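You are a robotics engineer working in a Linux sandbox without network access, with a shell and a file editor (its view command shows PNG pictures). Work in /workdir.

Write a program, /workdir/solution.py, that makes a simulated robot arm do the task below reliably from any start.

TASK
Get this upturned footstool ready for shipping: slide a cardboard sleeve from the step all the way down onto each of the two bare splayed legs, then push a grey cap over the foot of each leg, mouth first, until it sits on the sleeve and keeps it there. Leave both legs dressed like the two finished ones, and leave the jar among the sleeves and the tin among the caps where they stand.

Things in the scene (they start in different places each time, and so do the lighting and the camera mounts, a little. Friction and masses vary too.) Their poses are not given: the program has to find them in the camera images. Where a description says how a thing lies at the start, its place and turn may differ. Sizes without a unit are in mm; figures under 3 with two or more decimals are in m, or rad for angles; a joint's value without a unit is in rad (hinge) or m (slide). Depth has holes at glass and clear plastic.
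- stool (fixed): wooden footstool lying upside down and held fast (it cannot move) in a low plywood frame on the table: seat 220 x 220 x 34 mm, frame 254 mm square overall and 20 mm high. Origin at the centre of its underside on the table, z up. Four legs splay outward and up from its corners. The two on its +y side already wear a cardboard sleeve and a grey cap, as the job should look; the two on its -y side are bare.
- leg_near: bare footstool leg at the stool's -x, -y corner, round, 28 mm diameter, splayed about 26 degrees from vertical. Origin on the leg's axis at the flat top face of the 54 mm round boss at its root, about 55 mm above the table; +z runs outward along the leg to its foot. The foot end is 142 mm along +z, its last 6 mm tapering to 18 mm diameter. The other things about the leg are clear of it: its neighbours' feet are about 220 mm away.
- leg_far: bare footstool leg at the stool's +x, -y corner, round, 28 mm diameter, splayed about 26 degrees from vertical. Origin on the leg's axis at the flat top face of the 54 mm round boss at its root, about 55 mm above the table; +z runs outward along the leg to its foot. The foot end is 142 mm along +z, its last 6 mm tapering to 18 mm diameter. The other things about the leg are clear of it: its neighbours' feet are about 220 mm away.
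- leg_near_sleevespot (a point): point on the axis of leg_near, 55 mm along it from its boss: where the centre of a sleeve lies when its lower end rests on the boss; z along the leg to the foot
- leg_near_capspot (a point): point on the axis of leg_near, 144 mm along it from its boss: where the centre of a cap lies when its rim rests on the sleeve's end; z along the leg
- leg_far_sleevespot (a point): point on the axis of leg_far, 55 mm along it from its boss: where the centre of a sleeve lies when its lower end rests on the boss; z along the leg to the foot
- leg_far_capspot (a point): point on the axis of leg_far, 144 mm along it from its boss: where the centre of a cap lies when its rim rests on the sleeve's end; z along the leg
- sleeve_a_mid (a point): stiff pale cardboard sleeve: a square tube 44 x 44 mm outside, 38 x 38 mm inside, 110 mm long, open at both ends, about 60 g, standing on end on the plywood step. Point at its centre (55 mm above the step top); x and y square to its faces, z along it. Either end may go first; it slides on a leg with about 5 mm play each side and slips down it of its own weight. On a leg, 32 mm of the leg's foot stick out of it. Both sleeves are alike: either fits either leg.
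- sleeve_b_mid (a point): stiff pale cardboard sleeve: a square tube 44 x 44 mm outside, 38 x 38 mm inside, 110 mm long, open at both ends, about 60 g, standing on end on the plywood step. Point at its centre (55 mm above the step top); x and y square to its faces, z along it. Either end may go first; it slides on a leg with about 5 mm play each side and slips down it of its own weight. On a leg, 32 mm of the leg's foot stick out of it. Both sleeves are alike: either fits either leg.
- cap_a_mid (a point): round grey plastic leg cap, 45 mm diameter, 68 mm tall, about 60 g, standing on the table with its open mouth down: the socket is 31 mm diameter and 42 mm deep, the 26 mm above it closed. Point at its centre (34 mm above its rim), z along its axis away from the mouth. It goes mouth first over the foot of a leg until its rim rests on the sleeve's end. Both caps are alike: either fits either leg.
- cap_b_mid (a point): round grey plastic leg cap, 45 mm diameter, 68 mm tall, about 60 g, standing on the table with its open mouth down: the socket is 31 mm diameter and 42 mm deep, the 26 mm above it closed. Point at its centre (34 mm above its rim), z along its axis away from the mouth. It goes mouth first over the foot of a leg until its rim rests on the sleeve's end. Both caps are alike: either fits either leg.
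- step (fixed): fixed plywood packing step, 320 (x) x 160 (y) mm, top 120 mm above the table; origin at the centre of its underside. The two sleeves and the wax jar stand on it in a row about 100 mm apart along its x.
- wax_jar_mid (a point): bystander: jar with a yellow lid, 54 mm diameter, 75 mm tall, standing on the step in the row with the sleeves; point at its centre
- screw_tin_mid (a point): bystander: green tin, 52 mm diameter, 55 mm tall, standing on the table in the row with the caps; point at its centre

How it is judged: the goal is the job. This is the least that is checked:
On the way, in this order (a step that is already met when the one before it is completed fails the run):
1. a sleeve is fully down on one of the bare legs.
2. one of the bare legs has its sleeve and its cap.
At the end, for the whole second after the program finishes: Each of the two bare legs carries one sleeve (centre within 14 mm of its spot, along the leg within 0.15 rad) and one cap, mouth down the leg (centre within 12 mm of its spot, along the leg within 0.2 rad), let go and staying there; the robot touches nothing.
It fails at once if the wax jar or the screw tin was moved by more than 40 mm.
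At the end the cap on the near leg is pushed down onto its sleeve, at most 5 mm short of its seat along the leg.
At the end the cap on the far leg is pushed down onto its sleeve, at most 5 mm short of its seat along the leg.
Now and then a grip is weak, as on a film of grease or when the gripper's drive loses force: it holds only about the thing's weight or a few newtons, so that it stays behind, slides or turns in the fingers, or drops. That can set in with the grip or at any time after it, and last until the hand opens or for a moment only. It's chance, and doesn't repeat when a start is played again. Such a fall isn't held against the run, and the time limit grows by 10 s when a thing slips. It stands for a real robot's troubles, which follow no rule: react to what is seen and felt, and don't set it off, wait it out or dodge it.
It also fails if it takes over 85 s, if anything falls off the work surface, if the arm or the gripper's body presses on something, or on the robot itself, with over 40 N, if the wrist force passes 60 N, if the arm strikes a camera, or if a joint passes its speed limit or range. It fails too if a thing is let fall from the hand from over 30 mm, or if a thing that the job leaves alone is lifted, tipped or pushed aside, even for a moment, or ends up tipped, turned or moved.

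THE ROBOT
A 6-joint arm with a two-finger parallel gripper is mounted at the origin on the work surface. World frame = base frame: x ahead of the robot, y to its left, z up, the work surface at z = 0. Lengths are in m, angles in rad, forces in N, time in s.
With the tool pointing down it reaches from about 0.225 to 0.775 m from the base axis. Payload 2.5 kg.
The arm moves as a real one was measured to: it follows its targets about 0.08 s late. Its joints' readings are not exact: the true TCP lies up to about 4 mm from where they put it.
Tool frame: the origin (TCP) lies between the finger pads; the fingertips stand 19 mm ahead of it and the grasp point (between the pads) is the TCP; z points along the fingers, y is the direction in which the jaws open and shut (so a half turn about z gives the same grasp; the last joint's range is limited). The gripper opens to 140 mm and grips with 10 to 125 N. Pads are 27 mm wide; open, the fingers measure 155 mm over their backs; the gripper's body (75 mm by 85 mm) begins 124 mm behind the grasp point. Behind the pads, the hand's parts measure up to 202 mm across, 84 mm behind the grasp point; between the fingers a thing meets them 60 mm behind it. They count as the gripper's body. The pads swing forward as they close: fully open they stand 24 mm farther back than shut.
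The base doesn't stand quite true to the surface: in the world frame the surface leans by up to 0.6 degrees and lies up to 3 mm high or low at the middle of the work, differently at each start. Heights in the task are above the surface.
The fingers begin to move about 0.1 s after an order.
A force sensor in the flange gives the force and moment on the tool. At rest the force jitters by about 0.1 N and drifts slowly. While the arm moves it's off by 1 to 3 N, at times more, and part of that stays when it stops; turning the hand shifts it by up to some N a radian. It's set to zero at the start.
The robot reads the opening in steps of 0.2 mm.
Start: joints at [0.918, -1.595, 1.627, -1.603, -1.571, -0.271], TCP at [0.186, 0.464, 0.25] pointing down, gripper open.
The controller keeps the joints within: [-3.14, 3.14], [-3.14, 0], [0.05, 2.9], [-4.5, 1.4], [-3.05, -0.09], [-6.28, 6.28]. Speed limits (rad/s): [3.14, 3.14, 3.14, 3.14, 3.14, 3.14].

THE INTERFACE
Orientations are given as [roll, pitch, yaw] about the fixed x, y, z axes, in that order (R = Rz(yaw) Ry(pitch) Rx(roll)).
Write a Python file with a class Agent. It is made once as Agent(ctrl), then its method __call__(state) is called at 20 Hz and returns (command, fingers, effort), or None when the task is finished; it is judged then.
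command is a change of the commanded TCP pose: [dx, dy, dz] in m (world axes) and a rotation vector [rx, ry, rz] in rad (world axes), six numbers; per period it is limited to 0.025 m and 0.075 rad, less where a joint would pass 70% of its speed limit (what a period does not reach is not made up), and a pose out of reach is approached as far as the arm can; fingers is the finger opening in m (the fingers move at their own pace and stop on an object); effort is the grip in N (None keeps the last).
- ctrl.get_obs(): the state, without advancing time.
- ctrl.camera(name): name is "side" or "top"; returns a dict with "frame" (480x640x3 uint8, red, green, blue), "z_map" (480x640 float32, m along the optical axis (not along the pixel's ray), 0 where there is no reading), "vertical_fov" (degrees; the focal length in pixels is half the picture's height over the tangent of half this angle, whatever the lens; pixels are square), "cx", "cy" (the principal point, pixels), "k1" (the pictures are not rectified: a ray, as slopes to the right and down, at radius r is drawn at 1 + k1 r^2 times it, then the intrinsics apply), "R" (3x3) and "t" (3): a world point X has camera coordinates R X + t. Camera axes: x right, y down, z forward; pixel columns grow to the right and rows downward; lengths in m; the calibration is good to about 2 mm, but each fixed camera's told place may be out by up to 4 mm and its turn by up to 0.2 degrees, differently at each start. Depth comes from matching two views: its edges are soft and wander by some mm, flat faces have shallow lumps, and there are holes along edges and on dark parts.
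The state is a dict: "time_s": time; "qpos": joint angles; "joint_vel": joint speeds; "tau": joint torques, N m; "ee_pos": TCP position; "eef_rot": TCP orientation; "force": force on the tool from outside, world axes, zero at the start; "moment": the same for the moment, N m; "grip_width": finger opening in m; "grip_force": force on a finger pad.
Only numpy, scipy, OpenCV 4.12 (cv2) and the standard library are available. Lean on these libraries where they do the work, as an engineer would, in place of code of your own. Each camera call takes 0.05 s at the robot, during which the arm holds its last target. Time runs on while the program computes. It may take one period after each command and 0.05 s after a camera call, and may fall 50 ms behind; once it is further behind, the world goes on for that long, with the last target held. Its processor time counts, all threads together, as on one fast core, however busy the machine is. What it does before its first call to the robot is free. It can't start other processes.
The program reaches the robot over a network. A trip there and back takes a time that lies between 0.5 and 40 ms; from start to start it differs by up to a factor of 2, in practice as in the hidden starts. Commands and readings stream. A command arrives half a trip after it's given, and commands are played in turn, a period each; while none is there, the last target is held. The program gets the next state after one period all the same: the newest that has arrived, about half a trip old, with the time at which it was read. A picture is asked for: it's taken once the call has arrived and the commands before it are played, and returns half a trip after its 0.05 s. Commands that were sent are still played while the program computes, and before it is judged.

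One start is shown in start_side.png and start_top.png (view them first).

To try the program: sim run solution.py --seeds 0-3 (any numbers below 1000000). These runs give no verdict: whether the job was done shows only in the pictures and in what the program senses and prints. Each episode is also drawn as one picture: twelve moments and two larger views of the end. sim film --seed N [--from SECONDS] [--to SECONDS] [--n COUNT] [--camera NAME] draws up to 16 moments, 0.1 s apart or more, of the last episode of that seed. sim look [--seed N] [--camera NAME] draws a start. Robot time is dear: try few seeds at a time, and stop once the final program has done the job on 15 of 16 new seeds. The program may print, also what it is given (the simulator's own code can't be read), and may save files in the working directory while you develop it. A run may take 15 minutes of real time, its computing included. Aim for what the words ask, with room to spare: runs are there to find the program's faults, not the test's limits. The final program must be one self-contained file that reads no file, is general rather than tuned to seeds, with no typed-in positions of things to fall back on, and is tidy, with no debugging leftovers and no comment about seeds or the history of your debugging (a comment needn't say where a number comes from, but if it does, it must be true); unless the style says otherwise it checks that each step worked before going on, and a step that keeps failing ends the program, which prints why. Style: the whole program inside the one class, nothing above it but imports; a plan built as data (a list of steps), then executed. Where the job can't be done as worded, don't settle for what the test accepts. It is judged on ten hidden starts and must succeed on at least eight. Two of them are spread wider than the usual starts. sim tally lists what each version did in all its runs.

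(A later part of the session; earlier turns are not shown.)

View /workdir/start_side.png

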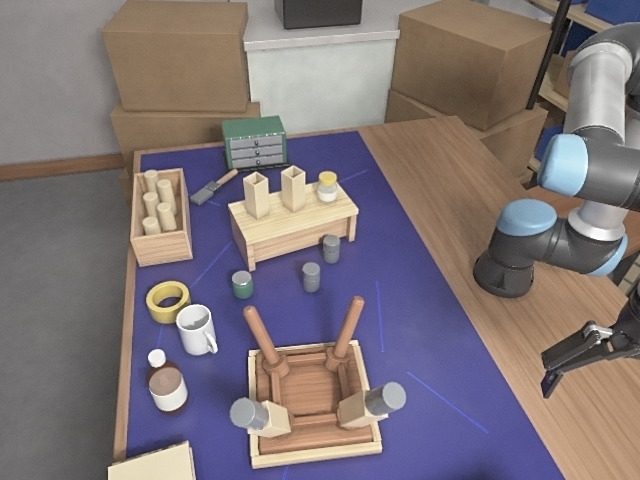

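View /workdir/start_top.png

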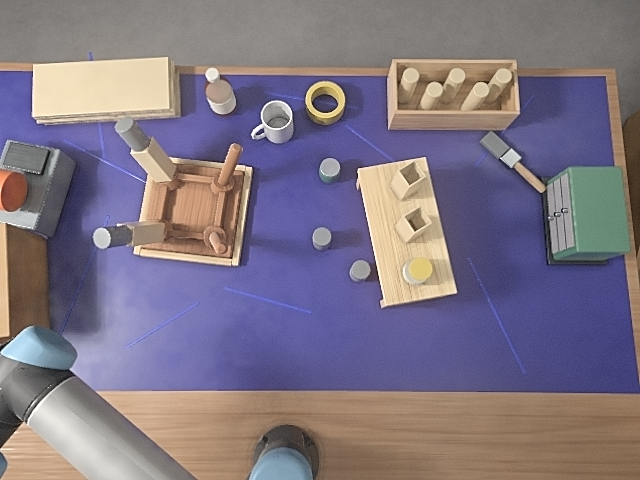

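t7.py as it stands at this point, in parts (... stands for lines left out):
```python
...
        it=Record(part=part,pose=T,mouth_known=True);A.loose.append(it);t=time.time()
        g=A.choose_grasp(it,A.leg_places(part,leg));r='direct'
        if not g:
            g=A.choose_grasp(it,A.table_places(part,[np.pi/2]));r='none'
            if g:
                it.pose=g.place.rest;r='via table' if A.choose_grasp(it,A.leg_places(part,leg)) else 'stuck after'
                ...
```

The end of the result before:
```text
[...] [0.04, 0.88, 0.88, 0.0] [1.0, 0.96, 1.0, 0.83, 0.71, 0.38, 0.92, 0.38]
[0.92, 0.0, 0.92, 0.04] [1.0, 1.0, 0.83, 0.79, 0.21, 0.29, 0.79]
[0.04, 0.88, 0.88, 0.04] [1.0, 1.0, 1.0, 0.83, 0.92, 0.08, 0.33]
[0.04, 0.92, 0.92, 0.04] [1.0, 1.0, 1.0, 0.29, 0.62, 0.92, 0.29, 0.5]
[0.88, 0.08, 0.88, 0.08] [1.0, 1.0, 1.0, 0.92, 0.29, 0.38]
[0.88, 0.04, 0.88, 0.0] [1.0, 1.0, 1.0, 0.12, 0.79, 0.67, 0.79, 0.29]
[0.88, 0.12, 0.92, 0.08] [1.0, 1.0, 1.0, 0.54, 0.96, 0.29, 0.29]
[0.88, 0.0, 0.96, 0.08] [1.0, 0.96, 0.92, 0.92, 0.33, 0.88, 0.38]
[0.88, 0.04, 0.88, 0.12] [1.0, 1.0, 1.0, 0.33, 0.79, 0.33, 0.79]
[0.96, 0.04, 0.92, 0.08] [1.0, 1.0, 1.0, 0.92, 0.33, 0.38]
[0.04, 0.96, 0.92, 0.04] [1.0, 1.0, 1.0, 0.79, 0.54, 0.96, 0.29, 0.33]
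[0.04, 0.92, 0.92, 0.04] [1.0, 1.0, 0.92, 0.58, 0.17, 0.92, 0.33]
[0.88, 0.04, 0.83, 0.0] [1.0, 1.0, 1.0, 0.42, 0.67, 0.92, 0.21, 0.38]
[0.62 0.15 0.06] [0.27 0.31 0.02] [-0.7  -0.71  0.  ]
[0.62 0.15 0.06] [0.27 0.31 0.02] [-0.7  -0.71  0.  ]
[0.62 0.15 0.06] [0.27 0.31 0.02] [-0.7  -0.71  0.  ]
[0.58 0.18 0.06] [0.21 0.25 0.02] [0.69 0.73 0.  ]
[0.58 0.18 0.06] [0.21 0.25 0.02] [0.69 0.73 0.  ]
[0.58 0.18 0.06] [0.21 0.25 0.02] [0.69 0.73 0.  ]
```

```bash
cd /workdir; python3 - <<'E'
import re
s=open('solution.py').read()
def sub(a,b):
    global s
    assert a in s,a
    s=s.replace(a,b)
sub("        self.sup.append((np.round(base[2],2), np.round(seen.mean(),2)))\n","")
sub("        self.sup = []\n","")
sub("seen.mean() > 0.25","seen.mean() > 0.4")
sub("self.choose_grasp(items[0], self.table_places(part, [np.pi / 2]))","self.choose_detour(items[0], leg)")
sub('''    def choose_place(self, part):''','''    def choose_detour(self, item, leg):
        """A grasp that lays the part down so that it can then be grasped for the leg, or None."""
        places = self.table_places(item.part, [np.pi / 2])
        for _ in range(5):
            grasp = self.choose_grasp(item, places)
            if not grasp or self.choose_grasp(item, self.leg_places(item.part, leg), grasp.place.rest):
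                return grasp
            places = [place for place in places if not np.allclose(place.rest[:3, 3], grasp.place.rest[:3, 3])]
        return None

    def choose_place(self, part):''')
sub('''    def choose_grasp(self, item, places):
        """The cheapest pairing of a grasp and a place that is within reach and clear of obstacles, or None."""
        part = item.part
        frames = [item.pose @''','''    def choose_grasp(self, item, places, moved_to=None):
        """The cheapest pairing of a grasp and a place that is within reach and clear of obstacles, or None."""
        part, pose = item.part, item.pose if moved_to is None else moved_to
        frames = [pose @''')
for pat in ("        self.scores = score, slipped_score\n","        item.evidence = evidence\n"): sub(pat,"")
s=re.sub(r"        self\.(fit|tint) = .*\n","",s)
open('solution.py','w').write(s)
s=open('t7.py').read()
s=s.replace("A.choose_grasp(it,A.table_places(part,[np.pi/2]))","A.choose_detour(it,leg)")
open('t7.py','w').write(s)
E
OMP_NUM_THREADS=1 python3 t7.py | cut -c1-150; awk 'length>120{print FILENAME": "FNR": "length}' solution.py; sed -n 1,480p solution.py
```

```bash
cd /workdir; sed -n '481,$p' solution.py
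```

```text
('cap', 'far', 'direct') 56
('cap', 'far', 'none') 3
('cap', 'far', 'via table') 5
('cap', 'near', 'direct') 50
('cap', 'near', 'none') 3
('cap', 'near', 'via table') 1
('sleeve', 'far', 'direct') 18
('sleeve', 'far', 'none') 4
('sleeve', 'far', 'via table') 6
('sleeve', 'near', 'direct') 35
('sleeve', 'near', 'none') 4
('sleeve', 'near', 'via table') 2
('up', 'far', 'via table') 24
('up', 'near', 'none') 1
('up', 'near', 'via table') 28
[0.0331 0.1747 0.7722]
[('sleeve', 'none', [0.52, -0.22], 0.055), ('up', 'none', [0.74, 0.09], 0.043), ('cap', 'none', [0.73, -0.09], 0.039), ('sleeve', 'none', [0.53, -0.03
solution.py: 222: 121
solution.py: 227: 124
solution.py: 284: 130
solution.py: 290: 123
solution.py: 361: 126
solution.py: 451: 122
solution.py: 589: 121
solution.py: 592: 128
solution.py: 636: 143
solution.py: 637: 121
solution.py: 693: 121
solution.py: 770: 124
solution.py: 819: 127
solution.py: 889: 122
solution.py: 901: 123
solution.py: 903: 126
from collections import Counter
from itertools import permutations, product
from types import SimpleNamespace as Record

import cv2
import numpy as np
from scipy import ndimage
from scipy.spatial import cKDTree
from scipy.spatial.transform import Rotation


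class Agent:
    """Dresses the two bare legs of an upturned footstool with a sleeve and a cap each.

    Poses are 4x4 matrices in the frame of the table top. A part's frame has its origin in the
    middle of its mouth and z along its axis. Each part is sighted in the hand just above the
    leg, by the cameras that located the leg, so that camera, arm and grasp errors cancel.
    Steps are generators of robot commands and raise RuntimeError when their check fails.
    """

    PERIOD = 0.05
    ATTEMPTS = 4                        # for each part and leg
    UP = np.array([0.0, 0.0, 1.0])
    FIXED = 1e-5                        # prior sigma that freezes a degree of freedom in a fit

    SPLAY = np.radians(26.2)
    BOSS_XY, BOSS_Z = 0.069, 0.056      # a leg's root in the stool's frame
    FOOT = 0.142                        # from the boss along the leg
    STEP_TOP = 0.120
    CLEAR_HEIGHT = 0.245                # above everything in the working space
    HOVER = 0.042                       # from the foot to the mouth when a part is sighted

    OPENING = 0.078
    GRIP = 15.0                         # light enough for a part to slide before forces get high
    CREEP, GLIDE = 0.008, 0.065         # speeds where contact is expected, and where it is not

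    def __init__(self, ctrl):
        self.ctrl = ctrl
        self.parts = {
            "sleeve": Record(name="sleeve", model=self.tube(0.022, 0.019, 0.110, 0.001), square=True, length=0.110,
                             width=0.044, seat=0.0, tolerance=0.008, grip_at=0.092, stands_on=self.STEP_TOP,
                             spins=[self.pose(rotvec=turn * self.UP) for turn in np.radians(np.arange(0, 90, 15))]),
            "cap": Record(name="cap", model=self.rod(0.0225, 0, 0.068, 0.002, lid=True), square=False, length=0.068,
                          width=0.045, seat=0.110, tolerance=0.005, grip_at=0.046, stands_on=0.0, spins=[np.eye(4)]),
        }
        # wears: the parts on the leg, each with how far short of its seat it sits
        self.legs = {name: Record(name=name, corner=corner, frame=None, wears={})
                     for name, corner in (("near", -1), ("far", 1))}
        self.stool_model = self.build_stool()

        self.plan = [("survey", None, None)]
        self.plan += [(action, part, leg) for part in self.parts for leg in self.legs
                      for action in ("pick", "present", "thread", "seat", "release")]
        self.plan += [("inspect", None, None)]

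        self.table = np.eye(4)          # the table top in the world
        self.mounts = {}                # each camera's pose
        self.home = None                # a hand pose that leaves both cameras a free view
        self.scenery = None             # points of the things that stay where they are
        self.loose = []                 # the parts waiting to be picked
        self.litter = np.empty((0, 3))  # points of things that have turned up and are not parts
        self.hold = None                # the held part in the hand's frame
        self.spin = 0.0                 # its planned turn about the leg
        self.fingers = self.OPENING
        self.state = self.target = None
        self.script = self.execute()

    def __call__(self, state):
        self.state = state
        return next(self.script, None)

    def execute(self):
        """Run the plan. After a failed step, take stock and go back to the first job that is not done."""
        self.target = self.hand()
        failures, index, upset = Counter(), 0, False
        while index < len(self.plan):
            action, part_name, leg_name = self.plan[index]
            part, leg = self.parts.get(part_name), self.legs.get(leg_name)
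            try:
                if upset:
                    yield from self.recover(part, leg)
                    index, upset = 1, False
                    continue
                if leg is None or part_name not in leg.wears:
                    yield from getattr(self, action)(part, leg)
                index += 1
            except RuntimeError as error:
                job = f"{action} ({part_name}, {leg_name} leg)" if leg else action
                print(f"{self.state['time_s']:.1f} s, {job}: {error}")
                failures[part_name, leg_name] += 1
                if failures[part_name, leg_name] >= self.ATTEMPTS:
                    print(f"Giving up: {job} keeps failing.")
                    return
                upset = self.scenery is not None
        print("Both legs are dressed.")

    # ---------------------------------------------------------------- steps of the plan

    def survey(self, *_):
        """Locate the table top, the stool and the four parts."""
        yield from self.wait(self.PERIOD)
        shots = {name: [self.ctrl.camera(name) for _ in range(3)] for name in ("top", "side")}
        self.level_cameras(shots)
        self.target = self.hand()
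        self.home = self.raised(self.target, 0.33)
        stool = self.find_stool([self.make_view(name, frames) for name, frames in shots.items()])
        for leg in self.legs.values():
            leg.frame = stool @ self.leg_frame(leg.corner, -1)
        views = [self.make_view(name, frames) for name, frames in shots.items()]
        self.loose = [item for part in self.parts.values() for item in self.find_standing(views, part)]
        self.scenery = self.without(self.cloud(views), self.loose)

    def pick(self, part, leg):
        """Grasp a part in a way that also suits the leg; lay it out afresh first if there is no such way."""
        for _ in range(2):
            items = sorted((item for item in self.loose if item.part is part),
                           key=lambda item: np.hypot(*item.pose[:2, 3]))
            if not items:
                raise RuntimeError(f"no loose {part.name} is in sight")
            for item in items:
                grasp = item.mouth_known and self.choose_grasp(item, self.leg_places(part, leg))
                if grasp:
                    self.spin = grasp.place.spin
                    yield from self.take(item, grasp)
                    yield from self.lift(part)
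                    return
            grasp = self.choose_detour(items[0], leg)
            if not grasp:
                break
            yield from self.take(items[0], grasp)
            yield from self.lift(part)
            yield from self.put_down(part, grasp.place)
            yield from self.take_stock()
        raise RuntimeError("no grasp is within reach and clear of the things around")

    def present(self, part, leg):
        """Carry the part to just above the foot, and line it up by sight until it stays lined up."""
        hover = self.on_leg(leg, self.FOOT + self.HOVER)
        yield from self.carry(part, [(self.pose(0.02 * self.UP) @ hover, 0.35), (hover, 0.12)])
        for _ in range(3):
            slip = yield from self.sight(part)
            if slip < 0.015:
                return
            hover = self.on_leg(leg, self.FOOT + self.HOVER)
            if not np.isfinite(self.strain(hover)):
                break
            yield from self.carry(part, [(hover, 0.1)])
        raise RuntimeError("it has moved in the fingers and cannot be lined up")

    def thread(self, part, leg):
        """Ease the mouth over the foot; where the rim catches, try around the spot."""
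        entered = self.FOOT - 0.012
        ring = [0.006 * np.array([np.cos(a), np.sin(a)]) for a in np.radians([90, 270, 0, 180])]
        for offset in [(0, 0), (0, 0)] + ring:
            yield from self.carry(part, [(self.on_leg(leg, self.FOOT + 0.005, offset), 0.08)])
            caught = yield from self.feel_down(part, leg.frame, entered, self.CREEP)
            if not caught:
                yield from self.sight(part, ignore=0.005)
                if self.height(leg.frame) < entered + 0.008:
                    return
            yield from self.carry(part, [(self.pose(0.035 * leg.frame[:3, 2]) @ self.target, 0.08)])
            yield from self.sight(part)
        raise RuntimeError("the mouth does not go over the foot")

    def seat(self, part, leg):
        """Slide the part down the leg until it is felt to rest on its seat."""
        hand = np.linalg.inv(leg.frame) @ self.target
        room = hand[2, 3] - self.FOOT + 0.048 / max(-hand[2, 2], 0.1)  # until the foot nears the palm
        yield from self.feel_down(part, leg.frame, max(part.seat + 0.007, self.height(leg.frame) - room), self.GLIDE)
        yield from self.feel_down(part, leg.frame, part.seat - 0.006, self.CREEP)

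    def release(self, part, leg):
        """Let go, draw back along the leg, and see that the part sits on its seat; push again if it is short."""
        for _ in range(3):
            yield from self.set_fingers(self.OPENING)
            yield from self.move([(self.on_leg(leg, part.seat + 0.085), 0.15)])
            yield from self.wait(0.15)
            short = self.shortfall(self.look(), part, leg)
            if short is None:
                raise RuntimeError("it is not on the leg")
            if short < part.tolerance:
                leg.wears[part.name] = short
                self.hold = None
                return
            yield from self.move([(self.on_leg(leg, part.seat + short), 0.08)])
            yield from self.grip(part)
            yield from self.seat(part, leg)
        raise RuntimeError("it stays short of its seat")

    def inspect(self, *_):
        """Lift the hand clear and look the finished job over."""
        yield from self.move([(self.raised(self.target, 0.31), 0.2)])
        yield from self.wait(0.15)
        views = self.look()
        for leg, part in product(self.legs.values(), self.parts.values()):
            short = self.shortfall(views, part, leg)
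            if short is None or short > part.tolerance:
                raise RuntimeError(f"the {leg.name} leg's {part.name} is not seen on its seat")

    # ---------------------------------------------------------------- handling

    def take(self, item, grasp):
        """Come down on a part from above and close the fingers on it."""
        self.fingers = self.OPENING
        above = self.raised(grasp.hand, self.CLEAR_HEIGHT + 0.045)
        yield from self.move([(self.raised(self.target, above[2, 3]), 0.3), (above, 0.45),
                              (self.pose(0.05 * self.UP) @ grasp.hand, 0.3), (grasp.hand, 0.1)])
        self.loose = [other for other in self.loose if other is not item]
        yield from self.grip(item.part)
        self.hold = grasp.hold

    def grip(self, part):
        """Close on the part; if the pads feel slack or askew, open and close once more."""
        for _ in range(2):
            yield from self.set_fingers(0.0)
            if abs(self.state["grip_width"] - part.width) < 0.004 and not self.slack():
                return
            yield from self.set_fingers(self.OPENING)
        raise RuntimeError("the fingers get no firm hold of it")

    def lift(self, part):
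        """Raise the part above everything else. If the grip goes slack while it is still low, set it back and regrip."""
        start, floor = self.target, self.pose((self.target @ self.hold)[:3, 3])
        low = self.pose(0.03 * self.UP) @ start
        rise = [(low, 0.1), (self.raised(low, self.CLEAR_HEIGHT + part.grip_at), 0.3)]
        for _ in range(3):
            if (yield from self.move(rise, lambda: not self.holding(part) or (self.slack() and self.height(floor) < 0.03))):
                return
            if not self.holding(part):
                raise RuntimeError("it slipped out of the fingers")
            yield from self.feel_down(part, floor, 0.0, 2 * self.CREEP)
            yield from self.set_fingers(self.OPENING)
            yield from self.move([(start, 0.05)])
            yield from self.grip(part)
        raise RuntimeError("the grip keeps going slack")

    def carry(self, part, waypoints):
        if not (yield from self.move(waypoints, lambda: not self.holding(part))):
            raise RuntimeError("it slipped out of the fingers")

    def holding(self, part):
        return self.fingers == 0 and self.state["grip_width"] > part.width - 0.008

    def slack(self):
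        return self.state["grip_force"] < 0.75 * self.GRIP

    def sight(self, part, ignore=0.0):
        """Measure how the part lies in the hand. Returns how far it is from where it was taken to be."""
        yield from self.wait(0.2)
        views, hand = self.look(), self.hand()
        expected = hand @ self.hold
        seen, score = self.best_fit(views, part.model, [expected], [0.006, 0.006, 0.006, 0.005, 0.03, 0.005])
        slides = [self.pose((x, 0, z)) for x, z in product(np.linspace(-0.012, 0.012, 5), np.linspace(-0.024, 0.04, 9))]
        swings = [self.pose(rotvec=(0, pitch, 0)) for pitch in np.radians(np.arange(-63, 64, 7))]
        guesses = hand @ (np.array(slides)[:, None] @ np.array(swings)).reshape(-1, 4, 4) @ self.hold
        slipped, slipped_score = self.best_fit(views, part.model, self.likeliest(views, part.model, guesses, 2),
                                               [0.008, 0.006, 0.008, 0.005, 0.15, 0.005])
        if slipped_score > score + 0.06 and self.right_colour(views, part, slipped):
            seen, score = slipped, slipped_score
        if score < 0.25 or not self.holding(part):
            raise RuntimeError("it is not seen in the fingers")
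        ends = np.array([(0, 0, 0), (0, 0, part.length)])
        change = np.linalg.norm(self.apply(seen, ends) - self.apply(expected, ends), axis=1).max()
        if change > ignore:
            self.hold = np.linalg.inv(hand) @ seen
        return change

    def feel_down(self, part, frame, goal, speed):
        """Lower the mouth along the frame's z to `goal`, giving way sideways. True if something stops it."""
        axes = frame[:3, :3]
        readings = []
        for _ in range(4):
            yield self.command(self.target)
            readings.append(self.state["force"])
        zero, stalled = np.mean(readings[2:], 0), 0
        while stalled < 8 and self.height(frame) > goal + 1e-4 and self.holding(part):
            force = (self.state["force"] - zero) @ axes
            load = max(force[2], 0.7 * np.linalg.norm(force[:2]))
            advance = min(speed * self.PERIOD, self.height(frame) - goal) * np.clip((6.0 - load) / 4.5, 0, 1)
            aside = np.sign(force[:2]) * np.clip((abs(force[:2]) - 1.0) * 3e-5, 0, 4e-4)
            stalled = stalled + 1 if force[2] > 4.5 else 0
            yield self.command(self.pose(axes @ np.r_[aside, -advance]) @ self.target)
        if stalled:
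            yield self.command(self.pose(max(self.height(frame, self.hand()) - self.height(frame), 0) * axes[:, 2]) @ self.target)
        return stalled >= 8

    def put_down(self, part, place):
        over = place.over @ np.linalg.inv(self.hold)
        high = self.CLEAR_HEIGHT + part.grip_at
        yield from self.carry(part, [(self.raised(self.target, high), 0.2), (self.raised(over, high), 0.35), (over, 0.25)])
        floor = self.pose((0, 0, place.rest[2, 3]))
        yield from self.feel_down(part, floor, 0.008, self.GLIDE)
        yield from self.feel_down(part, floor, -0.005, self.CREEP)
        yield from self.set_fingers(self.OPENING)
        self.hold = None

    def recover(self, part, leg):
        """Empty the hand without letting anything fall, then find out where everything is."""
        if self.hold is not None:
            over_leg = np.hypot(*(np.linalg.inv(leg.frame) @ self.target @ self.hold)[:2, 3]) < 0.03
            if over_leg and self.height(leg.frame) < self.FOOT + 0.02:
                self.fingers = 0.0 if self.holding(part) else self.OPENING
                yield from self.wait(0.3)
                rise = self.FOOT + self.HOVER - self.height(leg.frame)
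                yield from self.move([(self.pose(rise * leg.frame[:3, 2]) @ self.target, 0.08)])
            if self.holding(part):
                yield from self.put_down(part, self.choose_place(part))
        self.hold = None
        yield from self.take_stock()
        for leg, part in product(self.legs.values(), self.parts.values()):
            if leg.wears.get(part.name, 0) > part.tolerance:
                yield from self.push_home(part, leg)

    def push_home(self, part, leg):
        """Grasp a part that has stuck part way down a leg and seat it."""
        item = self.worn_item(part, leg)
        del leg.wears[part.name]
        grasp = self.choose_grasp(item, self.leg_places(part, leg)[::2])
        if not grasp:
            raise RuntimeError(f"a {part.name} is stuck on the {leg.name} leg, out of the hand's reach")
        yield from self.take(item, grasp)
        held = np.linalg.inv(leg.frame) @ self.target @ self.hold
        self.spin = np.arctan2(held[1, 0], held[0, 0])
        yield from self.seat(part, leg)
        yield from self.release(part, leg)

    def take_stock(self):
        """Clear the cameras' view, then see what the legs wear and where the loose parts have come to rest."""
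        self.fingers = self.OPENING
        homes = [self.home @ self.pose(rotvec=turn * self.UP) for turn in np.arange(4) * np.pi / 2]
        home = min(homes, key=lambda hand: self.angle(self.target, hand) + self.winding([hand]))
        yield from self.move([(self.raised(self.target, self.CLEAR_HEIGHT + 0.045), 0.3), (home, 0.45)])
        yield from self.wait(0.15)
        for looks_left in range(5, -1, -1):
            views = self.look()
            for leg in self.legs.values():
                shortfalls = {name: self.shortfall(views, part, leg) for name, part in self.parts.items()}
                leg.wears = {name: short for name, short in shortfalls.items() if short is not None}
            self.loose, self.litter = self.find_loose(views)
            if len(self.loose) + len(self.worn()) < 4 and looks_left > 3:
                continue
            yield from self.wait(0.1)
            views = self.look()
            if all(self.at_rest(views, item) for item in self.loose):
                return
        raise RuntimeError("a dropped part does not come to rest")

    # ---------------------------------------------------------------- grasp planning

    def height(self, frame, hand=None):
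        """How far along the frame's z the held part's mouth is, for the commanded hand pose unless one is given."""
        return (np.linalg.inv(frame) @ (self.target if hand is None else hand) @ self.hold)[2, 3]

    def on_leg(self, leg, height, offset=(0, 0)):
        """Hand pose that lines the held part up with the leg, its mouth `height` from the boss."""
        return leg.frame @ self.pose((*offset, height), self.spin * self.UP) @ np.linalg.inv(self.hold)

    def leg_places(self, part, leg):
        """Turns a part can have on the leg. Those in which its weight cannot swing it in the jaws cost least."""
        return [Record(spin=spin, cost=0.5 * abs(np.cos(spin)), on_table=False,
                       over=self.pose(0.02 * self.UP) @ leg.frame @ self.pose((0, 0, self.FOOT + self.HOVER), spin * self.UP),
                       rest=leg.frame @ self.pose((0, 0, part.seat), spin * self.UP))
                for spin in np.arange(8) * np.pi / 4]

    def table_places(self, part, leans):
        """Poses on free patches of table: upright (lean 0) or lying, best with an end toward the side camera."""
        spots = np.mgrid[0.25:0.6:0.02, -0.35:0.35:0.02].reshape(2, -1).T
        spots = spots[np.hypot(*spots.T) > 0.33]
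        merit = np.minimum(cKDTree(self.obstacles()[:, :2]).query(spots)[0], 0.13)
        merit -= 0.1 * np.linalg.norm(spots - self.target[:2, 3], axis=1)
        places = []
        for rank in range(3):
            spot = spots[np.argmax(merit)]
            merit[np.linalg.norm(spots - spot, axis=1) < 0.1] = -np.inf
            to_camera = np.arctan2(*(self.mounts["side"][:2, 3] - spot)[::-1])
            for lean, bearing, spin in product(leans, np.arange(4) * np.pi / 2, (0, np.pi)):
                centre = self.pose((*spot, (part.width if lean else part.length) / 2), (to_camera + bearing) * self.UP)
                rest = centre @ self.pose(rotvec=(0, lean, 0)) @ self.pose((0, 0, -part.length / 2), spin * self.UP)
                places.append(Record(cost=0.2 * rank + 0.4 * abs(np.sin(bearing)), on_table=True,
                                     over=self.pose(0.03 * self.UP) @ rest, rest=rest))
        return places

    def choose_grasp(self, item, places, moved_to=None):
        """The cheapest pairing of a grasp and a place that is within reach and clear of obstacles, or None."""
        part, pose = item.part, item.pose if moved_to is None else moved_to
        frames = [pose @ self.pose(rotvec=turn * self.UP)
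                  for turn in np.linspace(0, 2 * np.pi, 4 if part.square else 24, endpoint=False)]
        if part.square:
            frames += [frame @ self.pose((0, 0, part.length), (np.pi, 0, 0)) for frame in frames]
        options = []
        for pitch in np.radians([0, 15, -15, 28, -28, 40, -40, 52, -52, 65, -65, 90, -90, 135, -135]):
            along = part.length / 2 + (part.grip_at - part.length / 2) * np.cos(pitch)
            beside = 0.010 * np.sign(pitch) * (abs(pitch) > np.pi / 4)
            grip = self.pose((beside, 0, along), (0, pitch, 0)) @ self.pose(rotvec=(np.pi, 0, 0))
            starts = [Record(hand=frame @ grip, gap=None) for frame in frames]
            for start in starts:
                start.cost = self.awkwardness(start.hand) + 0.3 * self.angle(self.target, start.hand)
                if np.isfinite(start.cost):
                    start.cost += self.strain(self.raised(start.hand, self.CLEAR_HEIGHT + part.grip_at))
            ends = [Record(hand=place.rest @ grip, place=place, gap=None) for place in places]
            for end in ends:
                end.cost = end.place.cost + self.strain(end.place.over @ grip)
                end.cost += self.awkwardness(end.hand) if end.place.on_table else max(self.lean(end.hand) - 0.6, 0) * 2
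            for start, end in product(*([x for x in stage if np.isfinite(x.cost)] for stage in (starts, ends))):
                swing = self.angle(start.hand, end.hand)
                if swing < 3.05:
                    options.append((start.cost + end.cost + 0.3 * swing, start, end, grip))

        obstacles = beside_place = self.obstacles(item)
        if not places[0].on_table:  # the leg itself belongs between the fingers
            beside_place = obstacles[np.hypot(*self.apply(np.linalg.inv(places[0].rest), obstacles)[:, :2].T) > 0.04]
        best = None
        for cost, start, end, grip in sorted(options, key=lambda option: option[0]):
            if best and cost >= best.cost:
                break
            for stage, points in ((start, obstacles), (end, beside_place)):
                if stage.gap is None:
                    stage.gap = self.clearance(stage.hand, points)
            gap = min(start.gap, end.gap)
            cost += 150 * max(0.018 - gap, 0) + self.winding([start.hand, end.hand])
            if gap > 0.004 and cost < (best.cost if best else np.inf):
                best = Record(cost=cost, hand=start.hand, hold=np.linalg.inv(grip), place=end.place)
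        return best

    def choose_detour(self, item, leg):
        """A grasp that lays the part down so that it can then be grasped for the leg, or None."""
        places = self.table_places(item.part, [np.pi / 2])
        for _ in range(5):
            grasp = self.choose_grasp(item, places)
            if not grasp or self.choose_grasp(item, self.leg_places(item.part, leg), grasp.place.rest):
                return grasp
            places = [place for place in places if not np.allclose(place.rest[:3, 3], grasp.place.rest[:3, 3])]
        return None

    def choose_place(self, part):
        """The cheapest place on the table for the part as it is held now."""
        options, obstacles = [], self.obstacles()
        for place in self.table_places(part, [0, np.pi / 2]):
            hand = place.rest @ np.linalg.inv(self.hold)
            cost = place.cost + self.awkwardness(hand) + 0.3 * self.angle(self.target, hand)
            if np.isfinite(cost) and self.clearance(hand, obstacles) > 0.015:
                options.append((cost + self.winding([hand]), place))
        cost, place = min(options, key=lambda option: option[0], default=(np.inf, None))
        if not np.isfinite(cost):
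            raise RuntimeError("there is no place to set it down")
        return place

    def obstacles(self, but=None):
        """Points of the scenery, of what the legs wear and of the loose parts other than `but`."""
        others = [item for item in self.loose if item is not but] + self.worn()
        return np.vstack([self.scenery, self.litter] + [self.apply(item.pose, item.part.model.points) for item in others])

    def worn(self):
        return [self.worn_item(self.parts[name], leg) for leg in self.legs.values() for name in leg.wears]

    def worn_item(self, part, leg):
        return Record(part=part, pose=leg.frame @ self.pose((0, 0, part.seat + leg.wears[part.name])))

    def clearance(self, hand, points):
        """Least gap between the points and the open hand as it comes straight down to a pose."""
        half = self.OPENING / 2
        boxes = np.array([[0, half + 0.005, -0.006, 0.0135, 0.005, 0.023],      # centre and half size: pad,
                          [0, half + 0.011, -0.043, 0.0135, 0.011, 0.014],      # finger,
                          [0, 0, -0.092, 0.020, half + 0.042, 0.033],           # linkage,
                          [0, 0, -0.175, 0.040, 0.045, 0.051],                  # body,
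                          [0, 0, -0.300, 0.060, 0.060, 0.075]], np.float32)     # wrist
        local = (points - hand[:3, 3]) @ hand[:3, :3]
        local = np.vstack([local - rise * hand[2, :3] for rise in (0, 0.04, 0.08, 0.12)]).astype(np.float32)
        local[:, :2] = abs(local[:, :2])
        local = local[(local < (0.08, 0.1, 0.04)).all(1)]
        outside = np.maximum(abs(local[:, None] - boxes[:, :3]) - boxes[:, 3:], 0)
        return np.sqrt((outside ** 2).sum(2).min(initial=1.0))

    @staticmethod
    def lean(hand):
        return np.arccos(np.clip(-hand[2, 2], -1, 1))

    def awkwardness(self, hand):
        """Cost of a pose for picking up or putting down: best pointing down with level jaws."""
        if self.lean(hand) > 0.88 or abs(hand[2, 1]) > 0.45:
```

```text
            return np.inf
        return self.lean(hand) + 4 * abs(hand[2, 1]) + self.strain(hand)

    def strain(self, hand):
        """Cost of holding a pose: grows as the elbow straightens, infinite out of reach."""
        q = self.joints(hand)
        if not (0.35 < q[2] < 2.6 and -2.7 < q[4] < -0.45 and -3.0 < q[3] < -0.3):
            return np.inf
        return 3 * max(0.9 - q[2], 0) ** 2

    def winding(self, hands):
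        """Cost of how near the last joint comes to its limit when the hand goes through these poses."""
        turns = [self.state["qpos"][5]]
        for a, b in zip([self.target] + hands, hands):
            shift, turn = b[:3, 3] - a[:3, 3], self.turn(a, b)
            turns += [self.joints(self.nudged(a, share * shift, share * turn))[5] for share in (1 / 3, 2 / 3, 1)]
        worst = abs(np.unwrap(turns)[3::3]).max()
        return max(worst - 4.0, 0) if worst < 5.7 else np.inf

    @staticmethod
    def joints(hand):
        """Elbow-up inverse kinematics of the arm, from the UR5e's link lengths."""
        upper, fore, shoulder, offset, wrist, tool = 0.425, 0.3922, 0.1625, 0.1333, 0.0997, 0.3246
        x, z = hand[:3, 0], hand[:3, 2]
        centre = hand[:3, 3] - tool * z
        pan = np.arctan2(centre[1], centre[0]) - np.arcsin(min(offset / np.hypot(*centre[:2]), 1))
        plane = np.array([[np.cos(pan), np.sin(pan), 0], [-np.sin(pan), np.cos(pan), 0], [0, 0, 1]])
        x, z, centre = plane @ x, plane @ z, plane @ centre
        link = np.array([-z[2], 0, z[0]]) / np.hypot(z[0], z[2])
        out, _, up = centre - wrist * link - (0, 0, shoulder)
        elbow = np.arccos(np.clip((out ** 2 + up ** 2 - upper ** 2 - fore ** 2) / (2 * upper * fore), -1, 1))
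        lift = -np.arctan2(up, out) - np.arctan2(fore * np.sin(elbow), upper + fore * np.cos(elbow))
        bend = np.arctan2(-link[2], link[0]) - np.pi / 2 - lift - elbow
        return np.array([pan, lift, elbow, bend, -np.arccos(z[1]), np.arctan2(x @ np.cross(z, link), x @ link)])

    # ---------------------------------------------------------------- motion

    def hand(self):
        measured = self.pose(self.state["ee_pos"], Rotation.from_euler("xyz", self.state["eef_rot"]).as_rotvec())
        return np.linalg.inv(self.table) @ measured

    def command(self, target):
        shift, turn = target[:3, 3] - self.target[:3, 3], self.turn(self.target, target)
        self.target = target
        return np.r_[self.table[:3, :3] @ shift, self.table[:3, :3] @ turn], self.fingers, self.GRIP

    def wait(self, seconds):
        for _ in range(round(seconds / self.PERIOD)):
            yield self.command(self.target)

    def set_fingers(self, opening):
        """Open or close gently, and wait until the fingers have stopped."""
        for self.fingers in np.linspace(self.state["grip_width"], max(opening, 0.04), 6)[1:]:
            yield self.command(self.target)
        self.fingers = opening
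        widths = []
        while len(widths) < 6 or (np.ptp(widths[-3:]) > 0.0005 and len(widths) < 30):
            yield self.command(self.target)
            widths.append(self.state["grip_width"])

    def move(self, waypoints, must_stop=lambda: False):
        """Follow the waypoints. Returns False if `must_stop` brought the hand to a halt on the way."""
        for target in self.path(waypoints):
            shift, turn = target[:3, 3] - self.target[:3, 3], self.turn(self.target, target)
            yield self.command(target)
            if must_stop():
                for share in (0.75, 0.5, 0.25):
                    yield self.command(self.nudged(self.target, share * shift, share * turn))
                return False
        if self.astray(0.015):
            yield from self.wait(0.3)
            if self.astray(0.004):
                self.target = self.hand()
                raise RuntimeError("the arm has not followed its path")
        return True

    def astray(self, distance):
        hand = self.hand()
        return np.linalg.norm(hand[:3, 3] - self.target[:3, 3]) + 0.1 * self.angle(hand, self.target) > distance

    def path(self, waypoints):
        """A pose for each period along (pose, speed) waypoints, with rounded corners and bounded joint speeds."""
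        start = self.target
        knots, times, q = [np.zeros(6)], [0.0], self.joints(start)
        for pose, speed in waypoints:
            for knot in np.linspace(knots[-1], np.r_[pose[:3, 3] - start[:3, 3], self.turn(start, pose)], 7)[1:]:
                change, before, q = knot - knots[-1], q, self.joints(self.nudged(start, knot[:3], knot[3:]))
                swing = abs((q - before + np.pi) % (2 * np.pi) - np.pi).max()
                times.append(times[-1] + max(np.linalg.norm(change[:3]) / speed, np.linalg.norm(change[3:]) / 1.3,
                                             swing / 1.5, 1e-6))
                knots.append(knot)
        window = np.hanning(10)[1:-1]
        ticks = np.arange(1 - len(window), times[-1] / self.PERIOD + len(window)) * self.PERIOD
        smooth = [np.convolve(np.interp(ticks, times, column), window / window.sum(), "valid")
                  for column in np.transpose(knots)]
        return [self.nudged(start, knot[:3], knot[3:]) for knot in np.transpose(smooth)[1:]]

    # ---------------------------------------------------------------- finding things

    def find_stool(self, views):
        spread = [0.03, 0.03, 0.004, self.FIXED, self.FIXED, 0.2]
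        height = 0.145
        out = self.BOSS_XY + (height - self.BOSS_Z) * np.tan(self.SPLAY) / np.sqrt(2)
        guesses = []
        for a, b in permutations(self.blobs(views, height - 0.015, height + 0.015, 0.08), 2):
            if abs(np.linalg.norm(b - a) - 2 * out) < 0.035:
                turned = self.pose(np.r_[(a + b) / 2, 0], np.arctan2(*(b - a)[::-1]) * self.UP)
                guesses += [turned @ self.pose((dx, out + dy, 0), yaw * self.UP)
                            for dx, dy, yaw in product((-0.008, 0, 0.008), (-0.016, -0.008, 0, 0.008), (-0.05, 0, 0.05))]
        if not guesses:
            raise RuntimeError("the stool is not in sight")
        stool, _ = self.best_fit(views, self.stool_model, self.likeliest(views, self.stool_model, np.array(guesses), 3), spread)
        places = [self.refine([view], self.stool_model, stool, spread)[:3, 3] for view in views]
        middle = np.r_[np.mean(places, 0)[:2], 0]
        for view, place in zip(views, places):
            self.mounts[view.name] = self.pose(middle - place) @ self.mounts[view.name]
            view.eye = view.eye + middle - place
        stool = self.refine(views, self.stool_model, stool, spread)
        if self.agreement(views, self.stool_model, stool[None])[0] < 0.4:
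            raise RuntimeError("nothing in sight matches the stool")
        return stool

    def find_standing(self, views, part):
        """The two parts of a kind as they stand at the start."""
        top = part.stands_on + part.length
        spread = [0.01, 0.01, 0.001, self.FIXED, self.FIXED, 0.3 if part.square else self.FIXED]
        shifts = np.array([self.pose((dx, dy, 0)) for dx, dy in product(np.linspace(-0.016, 0.016, 9), repeat=2)])
        found = []
        for x, y in self.blobs(views, top - 0.022, top + 0.012, 0.095):
            if not self.surface_at(views, (x, y, part.stands_on)):
                continue
            guesses = [self.likeliest(views, part.model, shifts @ self.pose((x, y, part.stands_on)) @ spin)[0]
                       for spin in part.spins]
            T, score = self.best_fit(views, part.model, guesses, spread)
            if score > 0.3 and self.right_colour(views, part, T):
                T, score = self.best_fit(views, part.model, [T @ spin for spin in part.spins], spread)
                found.append(Record(part=part, pose=T, score=score, mouth_known=True))
        if len(found) < 2:
            raise RuntimeError(f"only {len(found)} of the two {part.name}s found")
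        return sorted(found, key=lambda item: -item.score)[:2]

    def surface_at(self, views, base):
        """Whether a level surface is seen around a point."""
        seen = False
        for view in views:
            pixels, expected = self.project(view, base + 0.045 * self.circle(24))
            seen = seen | (abs(self.depth_at(view, pixels) - expected) < 0.01)
        return seen.mean() > 0.4

    def find_loose(self, views):
        """The parts that are not on a leg, however they lie, and the other points that differ from the scenery."""
        points = self.without(self.cloud(views), self.worn())
        points = points[abs(points[:, 2] - self.STEP_TOP) > 0.009]
        points = points[cKDTree(self.scenery).query(points, distance_upper_bound=0.011)[0] > 0.011]
        upright = self.parts["sleeve"].spins
        turns = np.array(upright + [self.pose(rotvec=(np.pi, 0, 0))] + [self.pose(rotvec=yaw * self.UP) @ self.pose(rotvec=(0, lean, 0)) @ spin
                                    for yaw in np.radians(np.arange(0, 360, 15)) for lean in np.radians([90, 70, 50, 25])
                                    for spin in upright[::3]])
        found, litter = [], [np.empty((0, 3))]
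        for patch in sorted(self.patches(points, 0.008, 18), key=len, reverse=True):
            while len(patch) >= 18 and len(found) + len(self.worn()) < 4:
                item = max((self.fit_loose(views, part, patch, turns) for part in self.parts.values()),
                           key=lambda item: item.score)
                rest = self.without(patch, [item])
                if item.score < 0.35 or len(patch) - len(rest) < 15:
                    break
                found.append(item)
                patch = rest
            litter += [patch] * (len(patch) >= 18)
        return found, np.vstack(litter)

    def fit_loose(self, views, part, patch, turns):
        """The best pose of a part within a patch of points, trying each of the given orientations."""
        low, high = np.percentile(patch, (4, 96), axis=0)
        middle = (low + high) / 2
        centres = [middle, np.r_[middle[:2], high[2] - part.width / 2]]
        if (high - low)[:2].max() > part.length:
            centres += list(patch[::len(patch) // 5] - (0, 0, 0.012))
        centred = turns @ self.pose((0, 0, -part.length / 2))
        guesses = self.likeliest(views, part.model, np.vstack([self.pose(centre) @ centred for centre in centres]), 10)
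        shifts = np.array([self.pose(shift) for shift in product((-0.008, 0, 0.008), repeat=3)])
        guesses = np.vstack([self.likeliest(views, part.model, shifts @ guess) for guess in guesses])
        spread = [0.03, 0.03, 0.03, 0.4, 0.4, 0.4 if part.square else self.FIXED]
        T, score = self.best_fit(views, part.model, self.likeliest(views, part.model, guesses, 4), spread)
        if abs(T[2, 2]) > np.cos(0.2):  # so near to upright that it must be standing
            T = self.nudged(T, np.zeros(3), np.cross(T[:3, 2], np.sign(T[2, 2]) * self.UP))
            spread[3:5] = self.FIXED, self.FIXED
        T, score = self.best_fit(views, part.model, [T @ spin for spin in part.spins], spread)
        item = Record(part=part, pose=T, score=score * self.right_colour(views, part, T), mouth_known=True)
        return item if part.square else self.orient_cap(views, item)

    def orient_cap(self, views, item):
        """Put a cap's frame at its mouth, with y level, and its axis level too if it lies on the table."""
        part = item.part
        flipped = item.pose @ self.pose((0, 0, part.length), (np.pi, 0, 0))
        evidence = self.mouth_evidence(views, part, item.pose) - self.mouth_evidence(views, part, flipped)
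        centre, axis = self.apply(item.pose, part.length / 2 * self.UP), np.copysign(1, evidence) * item.pose[:3, 2]
        lean = np.arccos(np.clip(axis[2], -1, 1))
        if abs(axis[2]) < 0.25 and centre[2] < part.width / 2 + 0.004:
            lean = np.pi / 2
        item.pose = (self.pose(centre, np.arctan2(axis[1], axis[0]) * self.UP) @ self.pose(rotvec=(0, lean, 0))
                     @ self.pose((0, 0, -part.length / 2)))
        item.mouth_known = abs(evidence) > 0.4
        return item

    def at_rest(self, views, item):
        again = self.refine(views, item.part.model, item.pose, [0.03, 0.03, 0.03, 0.05, 0.05, 0.05])
        middle = item.part.length / 2 * self.UP
        return (np.linalg.norm(self.apply(again, middle) - self.apply(item.pose, middle)) < 0.004
                and self.agreement(views, item.part.model, again[None])[0] > item.score - 0.2)

    def mouth_evidence(self, views, part, T):
        """How much speaks for a cap's mouth being at the pose's origin: a hollow there, the seam at the socket's end."""
        disc = self.apply(T, np.array([(x, y, 0) for x, y in product((-0.005, 0, 0.005), repeat=2)]))
        ring = self.circle(36)
        band = self.apply(T, part.width / 2 * ring[:, None] + np.linspace(0.036, 0.048, 13)[:, None] * self.UP)
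        evidence = 0.0
        for view in views:
            ray = (T[:3, 3] - view.eye) @ T[:3, :3] / np.linalg.norm(T[:3, 3] - view.eye)
            pixels, expected = self.project(view, disc)
            measured = self.depth_at(view, pixels)
            recess = np.median(np.where(measured > 0, measured - expected, 0.02))
            if ray[2] > 0.4 and recess > -0.012:
                evidence += ray[2] * np.clip((recess - 0.007) / 0.004, -1, 1)
            pixels, expected = self.project(view, band)
            visible = (ring @ ray < -0.45) & (abs(self.depth_at(view, pixels) - expected) < 0.015).all(1)
            if visible.sum() >= 3:
                grey = cv2.remap(view.colour, pixels[visible].astype(np.float32), None, cv2.INTER_LINEAR).mean(2)
                ridge = abs(grey[:, 3:-3] - (grey[:, :-6] + grey[:, 6:]) / 2).mean(0).max()
                evidence += min(ridge / 7, 1.5)
        return evidence

    def right_colour(self, views, part, T):
        """Whether the surface seen at a pose is cardboard (for a sleeve) or grey (for a cap)."""
        colours = []
        for view in views:
            pixels = self.project(view, self.surface_terms(view, part.model, T, 0.012)[0])[0]
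            colours.append(view.colour[self.pixel_index(pixels)].astype(float))
        colours = np.vstack(colours)
        if len(colours) < 10:
            return False
        red, green, blue = (colours / np.maximum(colours.mean(1, keepdims=True), 1)).T
        if part.square:
            return np.median(red - blue) > 0.06
        return abs(np.median(red - blue) + 0.07) < 0.15 and np.mean(green - red > 0.2) < 0.15

    def shortfall(self, views, part, leg):
        """How far short of its seat a part of this kind sits on the leg, or None if none is on it."""
        sag = 0.003 if part.square else 0.001
        spread = [0.003, 0.003, 0.01, 0.05, 0.05, 0.2 if part.square else self.FIXED]
        fits = []
        for heights in ([part.seat], np.arange(part.seat + 0.005, self.FOOT, 0.005)):
            guesses = np.array([leg.frame @ self.pose((sag, 0, height)) @ spin
                                for height, spin in product(heights, part.spins)])
            fits.append(self.best_fit(views, part.model, self.likeliest(views, part.model, guesses, 2), spread))
        seated, stuck = fits
        T, score = stuck if stuck[1] > seated[1] + 0.05 and self.right_colour(views, part, stuck[0]) else seated
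        return (np.linalg.inv(leg.frame) @ T)[2, 3] - part.seat if score > 0.35 else None

    def blobs(self, views, low, high, largest):
        """Centres of the compact patches where the scene crosses a band of heights."""
        points = np.vstack([self.points(view) for view in views])
        patches = self.patches(points[(points[:, 2] > low) & (points[:, 2] < high), :2], 0.004, 30)
        return [(p.min(0) + p.max(0)) / 2 for p in patches if np.ptp(p, axis=0).max() < largest]

    @staticmethod
    def patches(points, cell, least):
        """Groups of at least `least` points that hang together in plan view."""
        if not len(points):
            return []
        cells = tuple(((points[:, :2] - points[:, :2].min(0)) / cell).astype(int).T)
        grid = np.zeros(np.max(cells, axis=1) + 1, bool)
        grid[cells] = True
        labels = ndimage.label(ndimage.binary_dilation(grid, np.ones((2, 2))), np.ones((3, 3)))[0][cells]
        return [points[labels == k] for k in np.flatnonzero(np.bincount(labels) >= least)]

    def cloud(self, views):
        """What stands on the table, thinned to one point for each occupied 8 mm cell."""
        points = np.vstack([self.points(view) for view in views])
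        points = points[points[:, 2] > 0.012]
        keys = np.floor(points / 0.008).astype(int) @ (1 << 20, 1 << 10, 1)
        _, first, count = np.unique(keys, return_index=True, return_counts=True)
        return points[first[count > 1]]

    def without(self, points, items):
        """The points that do not belong to any of the items."""
        for item in items:
            local = self.apply(np.linalg.inv(item.pose), points) - (0, 0, item.part.length / 2)
            radius = item.part.width / 2 * (np.sqrt(2) if item.part.square else 1)
            points = points[(np.hypot(*local[:, :2].T) > radius + 0.01) | (abs(local[:, 2]) > item.part.length / 2 + 0.008)]
        return points

    # ---------------------------------------------------------------- model fitting

    def agreement(self, views, model, poses, tolerance=0.006):
        """For each pose, how well the depth maps bear the model out: 1 at best, negative if seen through."""
        turns = poses[:, :3, :3].transpose(0, 2, 1)
        points, normals = model.points[::2] @ turns + poses[:, None, :3, 3], model.normals[::2] @ turns
        votes = count = 0
        for view in views:
            rays = points - view.eye
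            facing = -(rays * normals).sum(2) > 0.4 * np.linalg.norm(rays, axis=2)
            pixels, expected = self.project(view, points)
            measured = self.depth_at(view, pixels)
            behind = (measured - expected) / tolerance
            hidden = behind < -4
            votes = votes + (facing * (np.exp(-0.5 * behind ** 2) - (behind > 3))).sum(1)
            count = count + (facing * np.where(hidden, 0.2, 1)).sum(1)
        return votes / np.maximum(count, 10)

    def likeliest(self, views, model, poses, count=1):
        """The rough poses that agree best with the depth maps."""
        return poses[np.argsort(-self.agreement(views, model, poses, 0.008))[:count]]

    def best_fit(self, views, model, guesses, spread):
        """Refine each guess; returns the pose that depth and outlines bear out best, and its agreement."""
        fits = np.array([self.refine(views, model, guess, spread) for guess in guesses])
        scores = self.agreement(views, model, fits)
        best = np.argmax(scores + [2 * self.outline_support(views, model, fit) for fit in fits])
        return fits[best], scores[best]

    def outline_support(self, views, model, T):
        """The share of the model's outline that lies on colour edges."""
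        terms = [self.outline_terms(view, self.apply(T, hull), 0.002) for view in views for hull in model.hulls]
        _, _, gaps, sigma = (np.concatenate(column) for column in zip(*terms))
        return np.mean(np.isfinite(sigma) * np.exp(-0.5 * (gaps / 0.0015) ** 2))

    def refine(self, views, model, T, spread, rounds=8):
        """Fit a pose to depth and outlines; `spread` is the prior's sigma along and about the model's axes."""
        moved, stiffness = np.zeros(6), 1 / np.square(spread)
        for k in range(rounds):
            reach = max(0.006 * 0.7 ** k, 0.002)
            terms = [self.surface_terms(view, model, T, 0.004 + 3 * reach) for view in views]
            terms += [self.outline_terms(view, self.apply(T, hull), reach) for view in views for hull in model.hulls]
            points, normals, gaps, sigma = (np.concatenate(column) for column in zip(*terms))
            local, normals = (points - T[:3, 3]) @ T[:3, :3], normals @ T[:3, :3]
            J = np.c_[normals, np.cross(local, normals)]
            weight = 1 / (sigma ** 2 * (1 + (gaps / (0.5 * reach + 0.25 * sigma)) ** 2))
            step = np.linalg.solve(J.T @ (J * weight[:, None]) + np.diag(stiffness), J.T @ (weight * gaps) - stiffness * moved)
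            moved += step
            T = T @ self.pose(step[:3], step[3:])
        return T

    def surface_terms(self, view, model, T, gate):
        """Gaps between the model's faces and the depth map: points, normals, gaps, sigmas."""
        points, normals = self.apply(T, model.points), model.normals @ T[:3, :3].T
        rays = points - view.eye
        toward = (rays * normals).sum(1)
        pixels, expected = self.project(view, points)
        measured = self.depth_at(view, pixels)
        keep = (-toward > 0.45 * np.linalg.norm(rays, axis=1)) & (abs(measured - expected) < gate)
        return points[keep], normals[keep], (toward * (measured / expected - 1))[keep], np.full(keep.sum(), 0.008)

    def outline_terms(self, view, hull, reach):
        """Gaps between a convex piece's outline and the nearest colour edges: points, normals, gaps, sigmas."""
        corners = hull[cv2.convexHull(self.project(view, hull)[0].astype(np.float32), returnPoints=False)[:, 0]]
        loop = np.vstack([corners, corners[:1]])
        arc = np.r_[0, np.cumsum(np.linalg.norm(np.diff(loop, axis=0), axis=1))]
        stations = np.arange(0.002, arc[-1], 0.004)
        side = np.searchsorted(arc, stations) - 1
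        tangents = (loop[side + 1] - loop[side]) / np.diff(arc)[side, None]
        points = loop[side] + tangents * (stations - arc[side])[:, None]
        normals = np.cross(tangents, points - view.eye)
        normals /= np.linalg.norm(normals, axis=1, keepdims=True)
        normals *= np.sign(((points - hull.mean(0)) * normals).sum(1, keepdims=True))
        offsets = np.linspace(-0.008, 0.008, 17)
        pixels, expected = self.project(view, points[:, None] + offsets[:, None] * normals[:, None])
        profile = cv2.remap(view.colour, pixels.astype(np.float32), None, cv2.INTER_LINEAR).astype(np.float32)
        contrast = np.linalg.norm(profile[:, 2:] - profile[:, :-2], axis=2)
        peak = np.argmax(contrast * np.exp(-0.5 * (offsets[1:-1] / reach) ** 2), axis=1).clip(1, len(offsets) - 4)
        before, at, after = (contrast[np.arange(len(peak)), peak + k] for k in (-1, 0, 1))
        gaps = offsets[peak + 1] + 0.0005 * np.clip((after - before) / np.maximum(2 * at - before - after, 1e-3), -2, 2)
        measured = self.depth_at(view, pixels[:, [2, 14]])
        hidden = (measured > 0) & (expected[:, 8:9] - measured > (0.03, 0.005))
        return points, normals, gaps, np.where((at > 12) & ~hidden.any(1), 0.002, np.inf)

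    # ---------------------------------------------------------------- cameras

    def level_cameras(self, shots):
        """Find the table top in each camera; from then on all poses are in the frame of the table top."""
        planes = {}
        for name, frames in shots.items():
            R, t = np.array(frames[0]["R"]), np.array(frames[0]["t"])
            self.mounts[name] = self.pose(-R.T @ t, cv2.Rodrigues(R.T)[0][:, 0])
            points = self.points(self.make_view(name, frames))[::7]
            points = points[abs(points[:, 2]) < 0.025]
            A, flat = np.c_[points[:, :2] - (0.5, 0), np.ones(len(points))], np.ones(len(points), bool)
            for _ in range(5):
                planes[name] = np.linalg.lstsq(A[flat], points[flat, 2], rcond=None)[0]
                error = points[:, 2] - A @ planes[name]
                flat = abs(error) < 2.5 * error[flat].std()

        def frame(slope_x, slope_y, height):
            return self.pose((0.5, 0, height), (slope_y, -slope_x, 0)) @ self.pose((-0.5, 0, 0))

        for name, plane in planes.items():
            self.mounts[name] = np.linalg.inv(frame(*plane)) @ self.mounts[name]
        self.table = frame(*np.mean(list(planes.values()), 0) * (1, 1, 0.4))

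    def look(self):
        return [self.make_view(name, [self.ctrl.camera(name) for _ in range(count)])
                for name, count in (("top", 1), ("side", 2))]

    def make_view(self, name, frames):
        shot, depths = frames[0], np.array([frame["z_map"] for frame in frames])
        return Record(name=name, colour=np.ascontiguousarray(shot["frame"]),
                      depth=depths.sum(0) / np.maximum((depths > 0).sum(0, dtype=np.float32), 1),
                      axes=self.mounts[name][:3, :3], eye=self.mounts[name][:3, 3], k1=shot["k1"],
                      focal=240 / np.tan(np.radians(shot["vertical_fov"]) / 2), centre=np.array([shot["cx"], shot["cy"]]),
                      points=None)

    @staticmethod
    def points(view):
        """The view's points within the arm's working space, without the smeared ones along depth edges."""
        if view.points is None:
            smooth = cv2.morphologyEx(view.depth, cv2.MORPH_GRADIENT, np.ones((3, 3), np.uint8)) < 0.025
            rows, cols = np.nonzero(smooth & (view.depth > 0))
            x, y = (cols - view.centre[0]) / view.focal, (rows - view.centre[1]) / view.focal
            bulge = view.k1 * (x * x + y * y)
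            scale = 1 + bulge / (1 + bulge) ** 2
            points = (np.c_[x / scale, y / scale, np.ones(len(x))] * view.depth[rows, cols, None]) @ view.axes.T + view.eye
            radius = np.hypot(points[:, 0], points[:, 1])
            view.points = points[(points[:, 0] > 0.15) & (radius > 0.2) & (radius < 0.92) & (abs(points[:, 2] - 0.13) < 0.16)]
        return view.points

    @staticmethod
    def project(view, points):
        local = (points - view.eye) @ view.axes
        slope = local[..., :2] / local[..., 2:]
        return slope * (1 + view.k1 * (slope ** 2).sum(-1, keepdims=True)) * view.focal + view.centre, local[..., 2]

    def depth_at(self, view, pixels):
        return view.depth[self.pixel_index(pixels)]

    @staticmethod
    def pixel_index(pixels):
        pixels = np.rint(pixels).astype(int)
        return pixels[..., 1].clip(0, 479), pixels[..., 0].clip(0, 639)

    # ---------------------------------------------------------------- shapes and geometry

    def build_stool(self):
        grid = np.mgrid[-0.04:0.041:0.008, -0.04:0.041:0.008].reshape(2, -1).T
        seat = Record(points=np.c_[grid, np.full(len(grid), 0.034)], normals=np.tile(self.UP, (len(grid), 1)),
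                      hulls=[self.corners(0.127, 0, 0.020)])
        bare = self.rod(0.014, 0.010, self.FOOT - 0.004, 0.0045)
        pieces = [(seat, np.eye(4))] + [(bare, self.leg_frame(sx, -1)) for sx in (-1, 1)]
        cap = self.parts["cap"]
        pieces += [(cap.model, self.leg_frame(sx, 1) @ self.pose((0, 0, cap.seat))) for sx in (-1, 1)]
        return Record(points=np.vstack([self.apply(T, piece.points) for piece, T in pieces]),
                      normals=np.vstack([piece.normals @ T[:3, :3].T for piece, T in pieces]),
                      hulls=[self.apply(T, hull) for piece, T in pieces for hull in piece.hulls])

    def leg_frame(self, sx, sy):
        """Frame of the leg at a corner of the stool: origin on its boss, z to its foot, y level."""
        boss = (sx * self.BOSS_XY, sy * self.BOSS_XY, self.BOSS_Z)
        return self.pose(boss, np.arctan2(sy, sx) * self.UP) @ self.pose(rotvec=(0, self.SPLAY, 0))

    @staticmethod
    def circle(count):
        angles = np.linspace(0, 2 * np.pi, count, endpoint=False)
        return np.c_[np.cos(angles), np.sin(angles), np.zeros(count)]

    def rod(self, radius, z0, z1, sink, lid=False):
        """A cylinder; `sink` is how far inside its surface the blurred depth readings lie."""
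        ring = self.circle(23)
        points = [(radius - sink) * ring + (0, 0, z) for z in np.arange(z0 + 0.005, z1 - 0.003, 0.006)]
        normals = [ring] * len(points)
        if lid:
            points += [share * radius * ring + (0, 0, z1) for share in (0.3, 0.6)]
            normals += [0 * ring + (0, 0, 1)] * 2
        return Record(points=np.vstack(points), normals=np.vstack(normals),
                      hulls=[np.vstack([radius * ring + (0, 0, z) for z in (z0, z1)])])

    def tube(self, half, inner_half, length, sink):
        """A square tube with open ends; `sink` as for rod(). Its upper opening is an outline too."""
        across, along = np.meshgrid(np.linspace(-0.7, 0.7, 5) * half, np.arange(0.007, length - 0.005, 0.006))
        face = np.c_[np.full(across.size, half - sink), across.ravel(), along.ravel()]
        turns = Rotation.from_euler("z", [0, 90, 180, 270], degrees=True).as_matrix()
        return Record(points=np.vstack([face @ R.T for R in turns]), normals=np.repeat(turns[:, :, 0], len(face), 0),
                      hulls=[self.corners(half, 0, length), self.corners(inner_half, length)])

    @staticmethod
    def corners(half, *heights):
        return np.array(list(product((-half, half), (-half, half), heights)))

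    @staticmethod
    def pose(position=(0, 0, 0), rotvec=(0, 0, 0)):
        T = np.eye(4)
        T[:3, :3] = cv2.Rodrigues(np.array(rotvec, float))[0]
        T[:3, 3] = position
        return T

    @staticmethod
    def apply(T, points):
        return points @ T[:3, :3].T + T[:3, 3]

    @staticmethod
    def turn(a, b):
        return Rotation.from_matrix(b[:3, :3] @ a[:3, :3].T).as_rotvec()

    @staticmethod
    def angle(a, b):
        return np.arccos(np.clip(((a[:3, :3] * b[:3, :3]).sum() - 1) / 2, -1, 1))

    def nudged(self, T, shift, turn):
        moved = self.pose(rotvec=turn) @ T
        moved[:3, 3] = T[:3, 3] + shift
        return moved

    def raised(self, T, height):
        return self.pose(max(height - T[2, 3], 0) * self.UP) @ T
```

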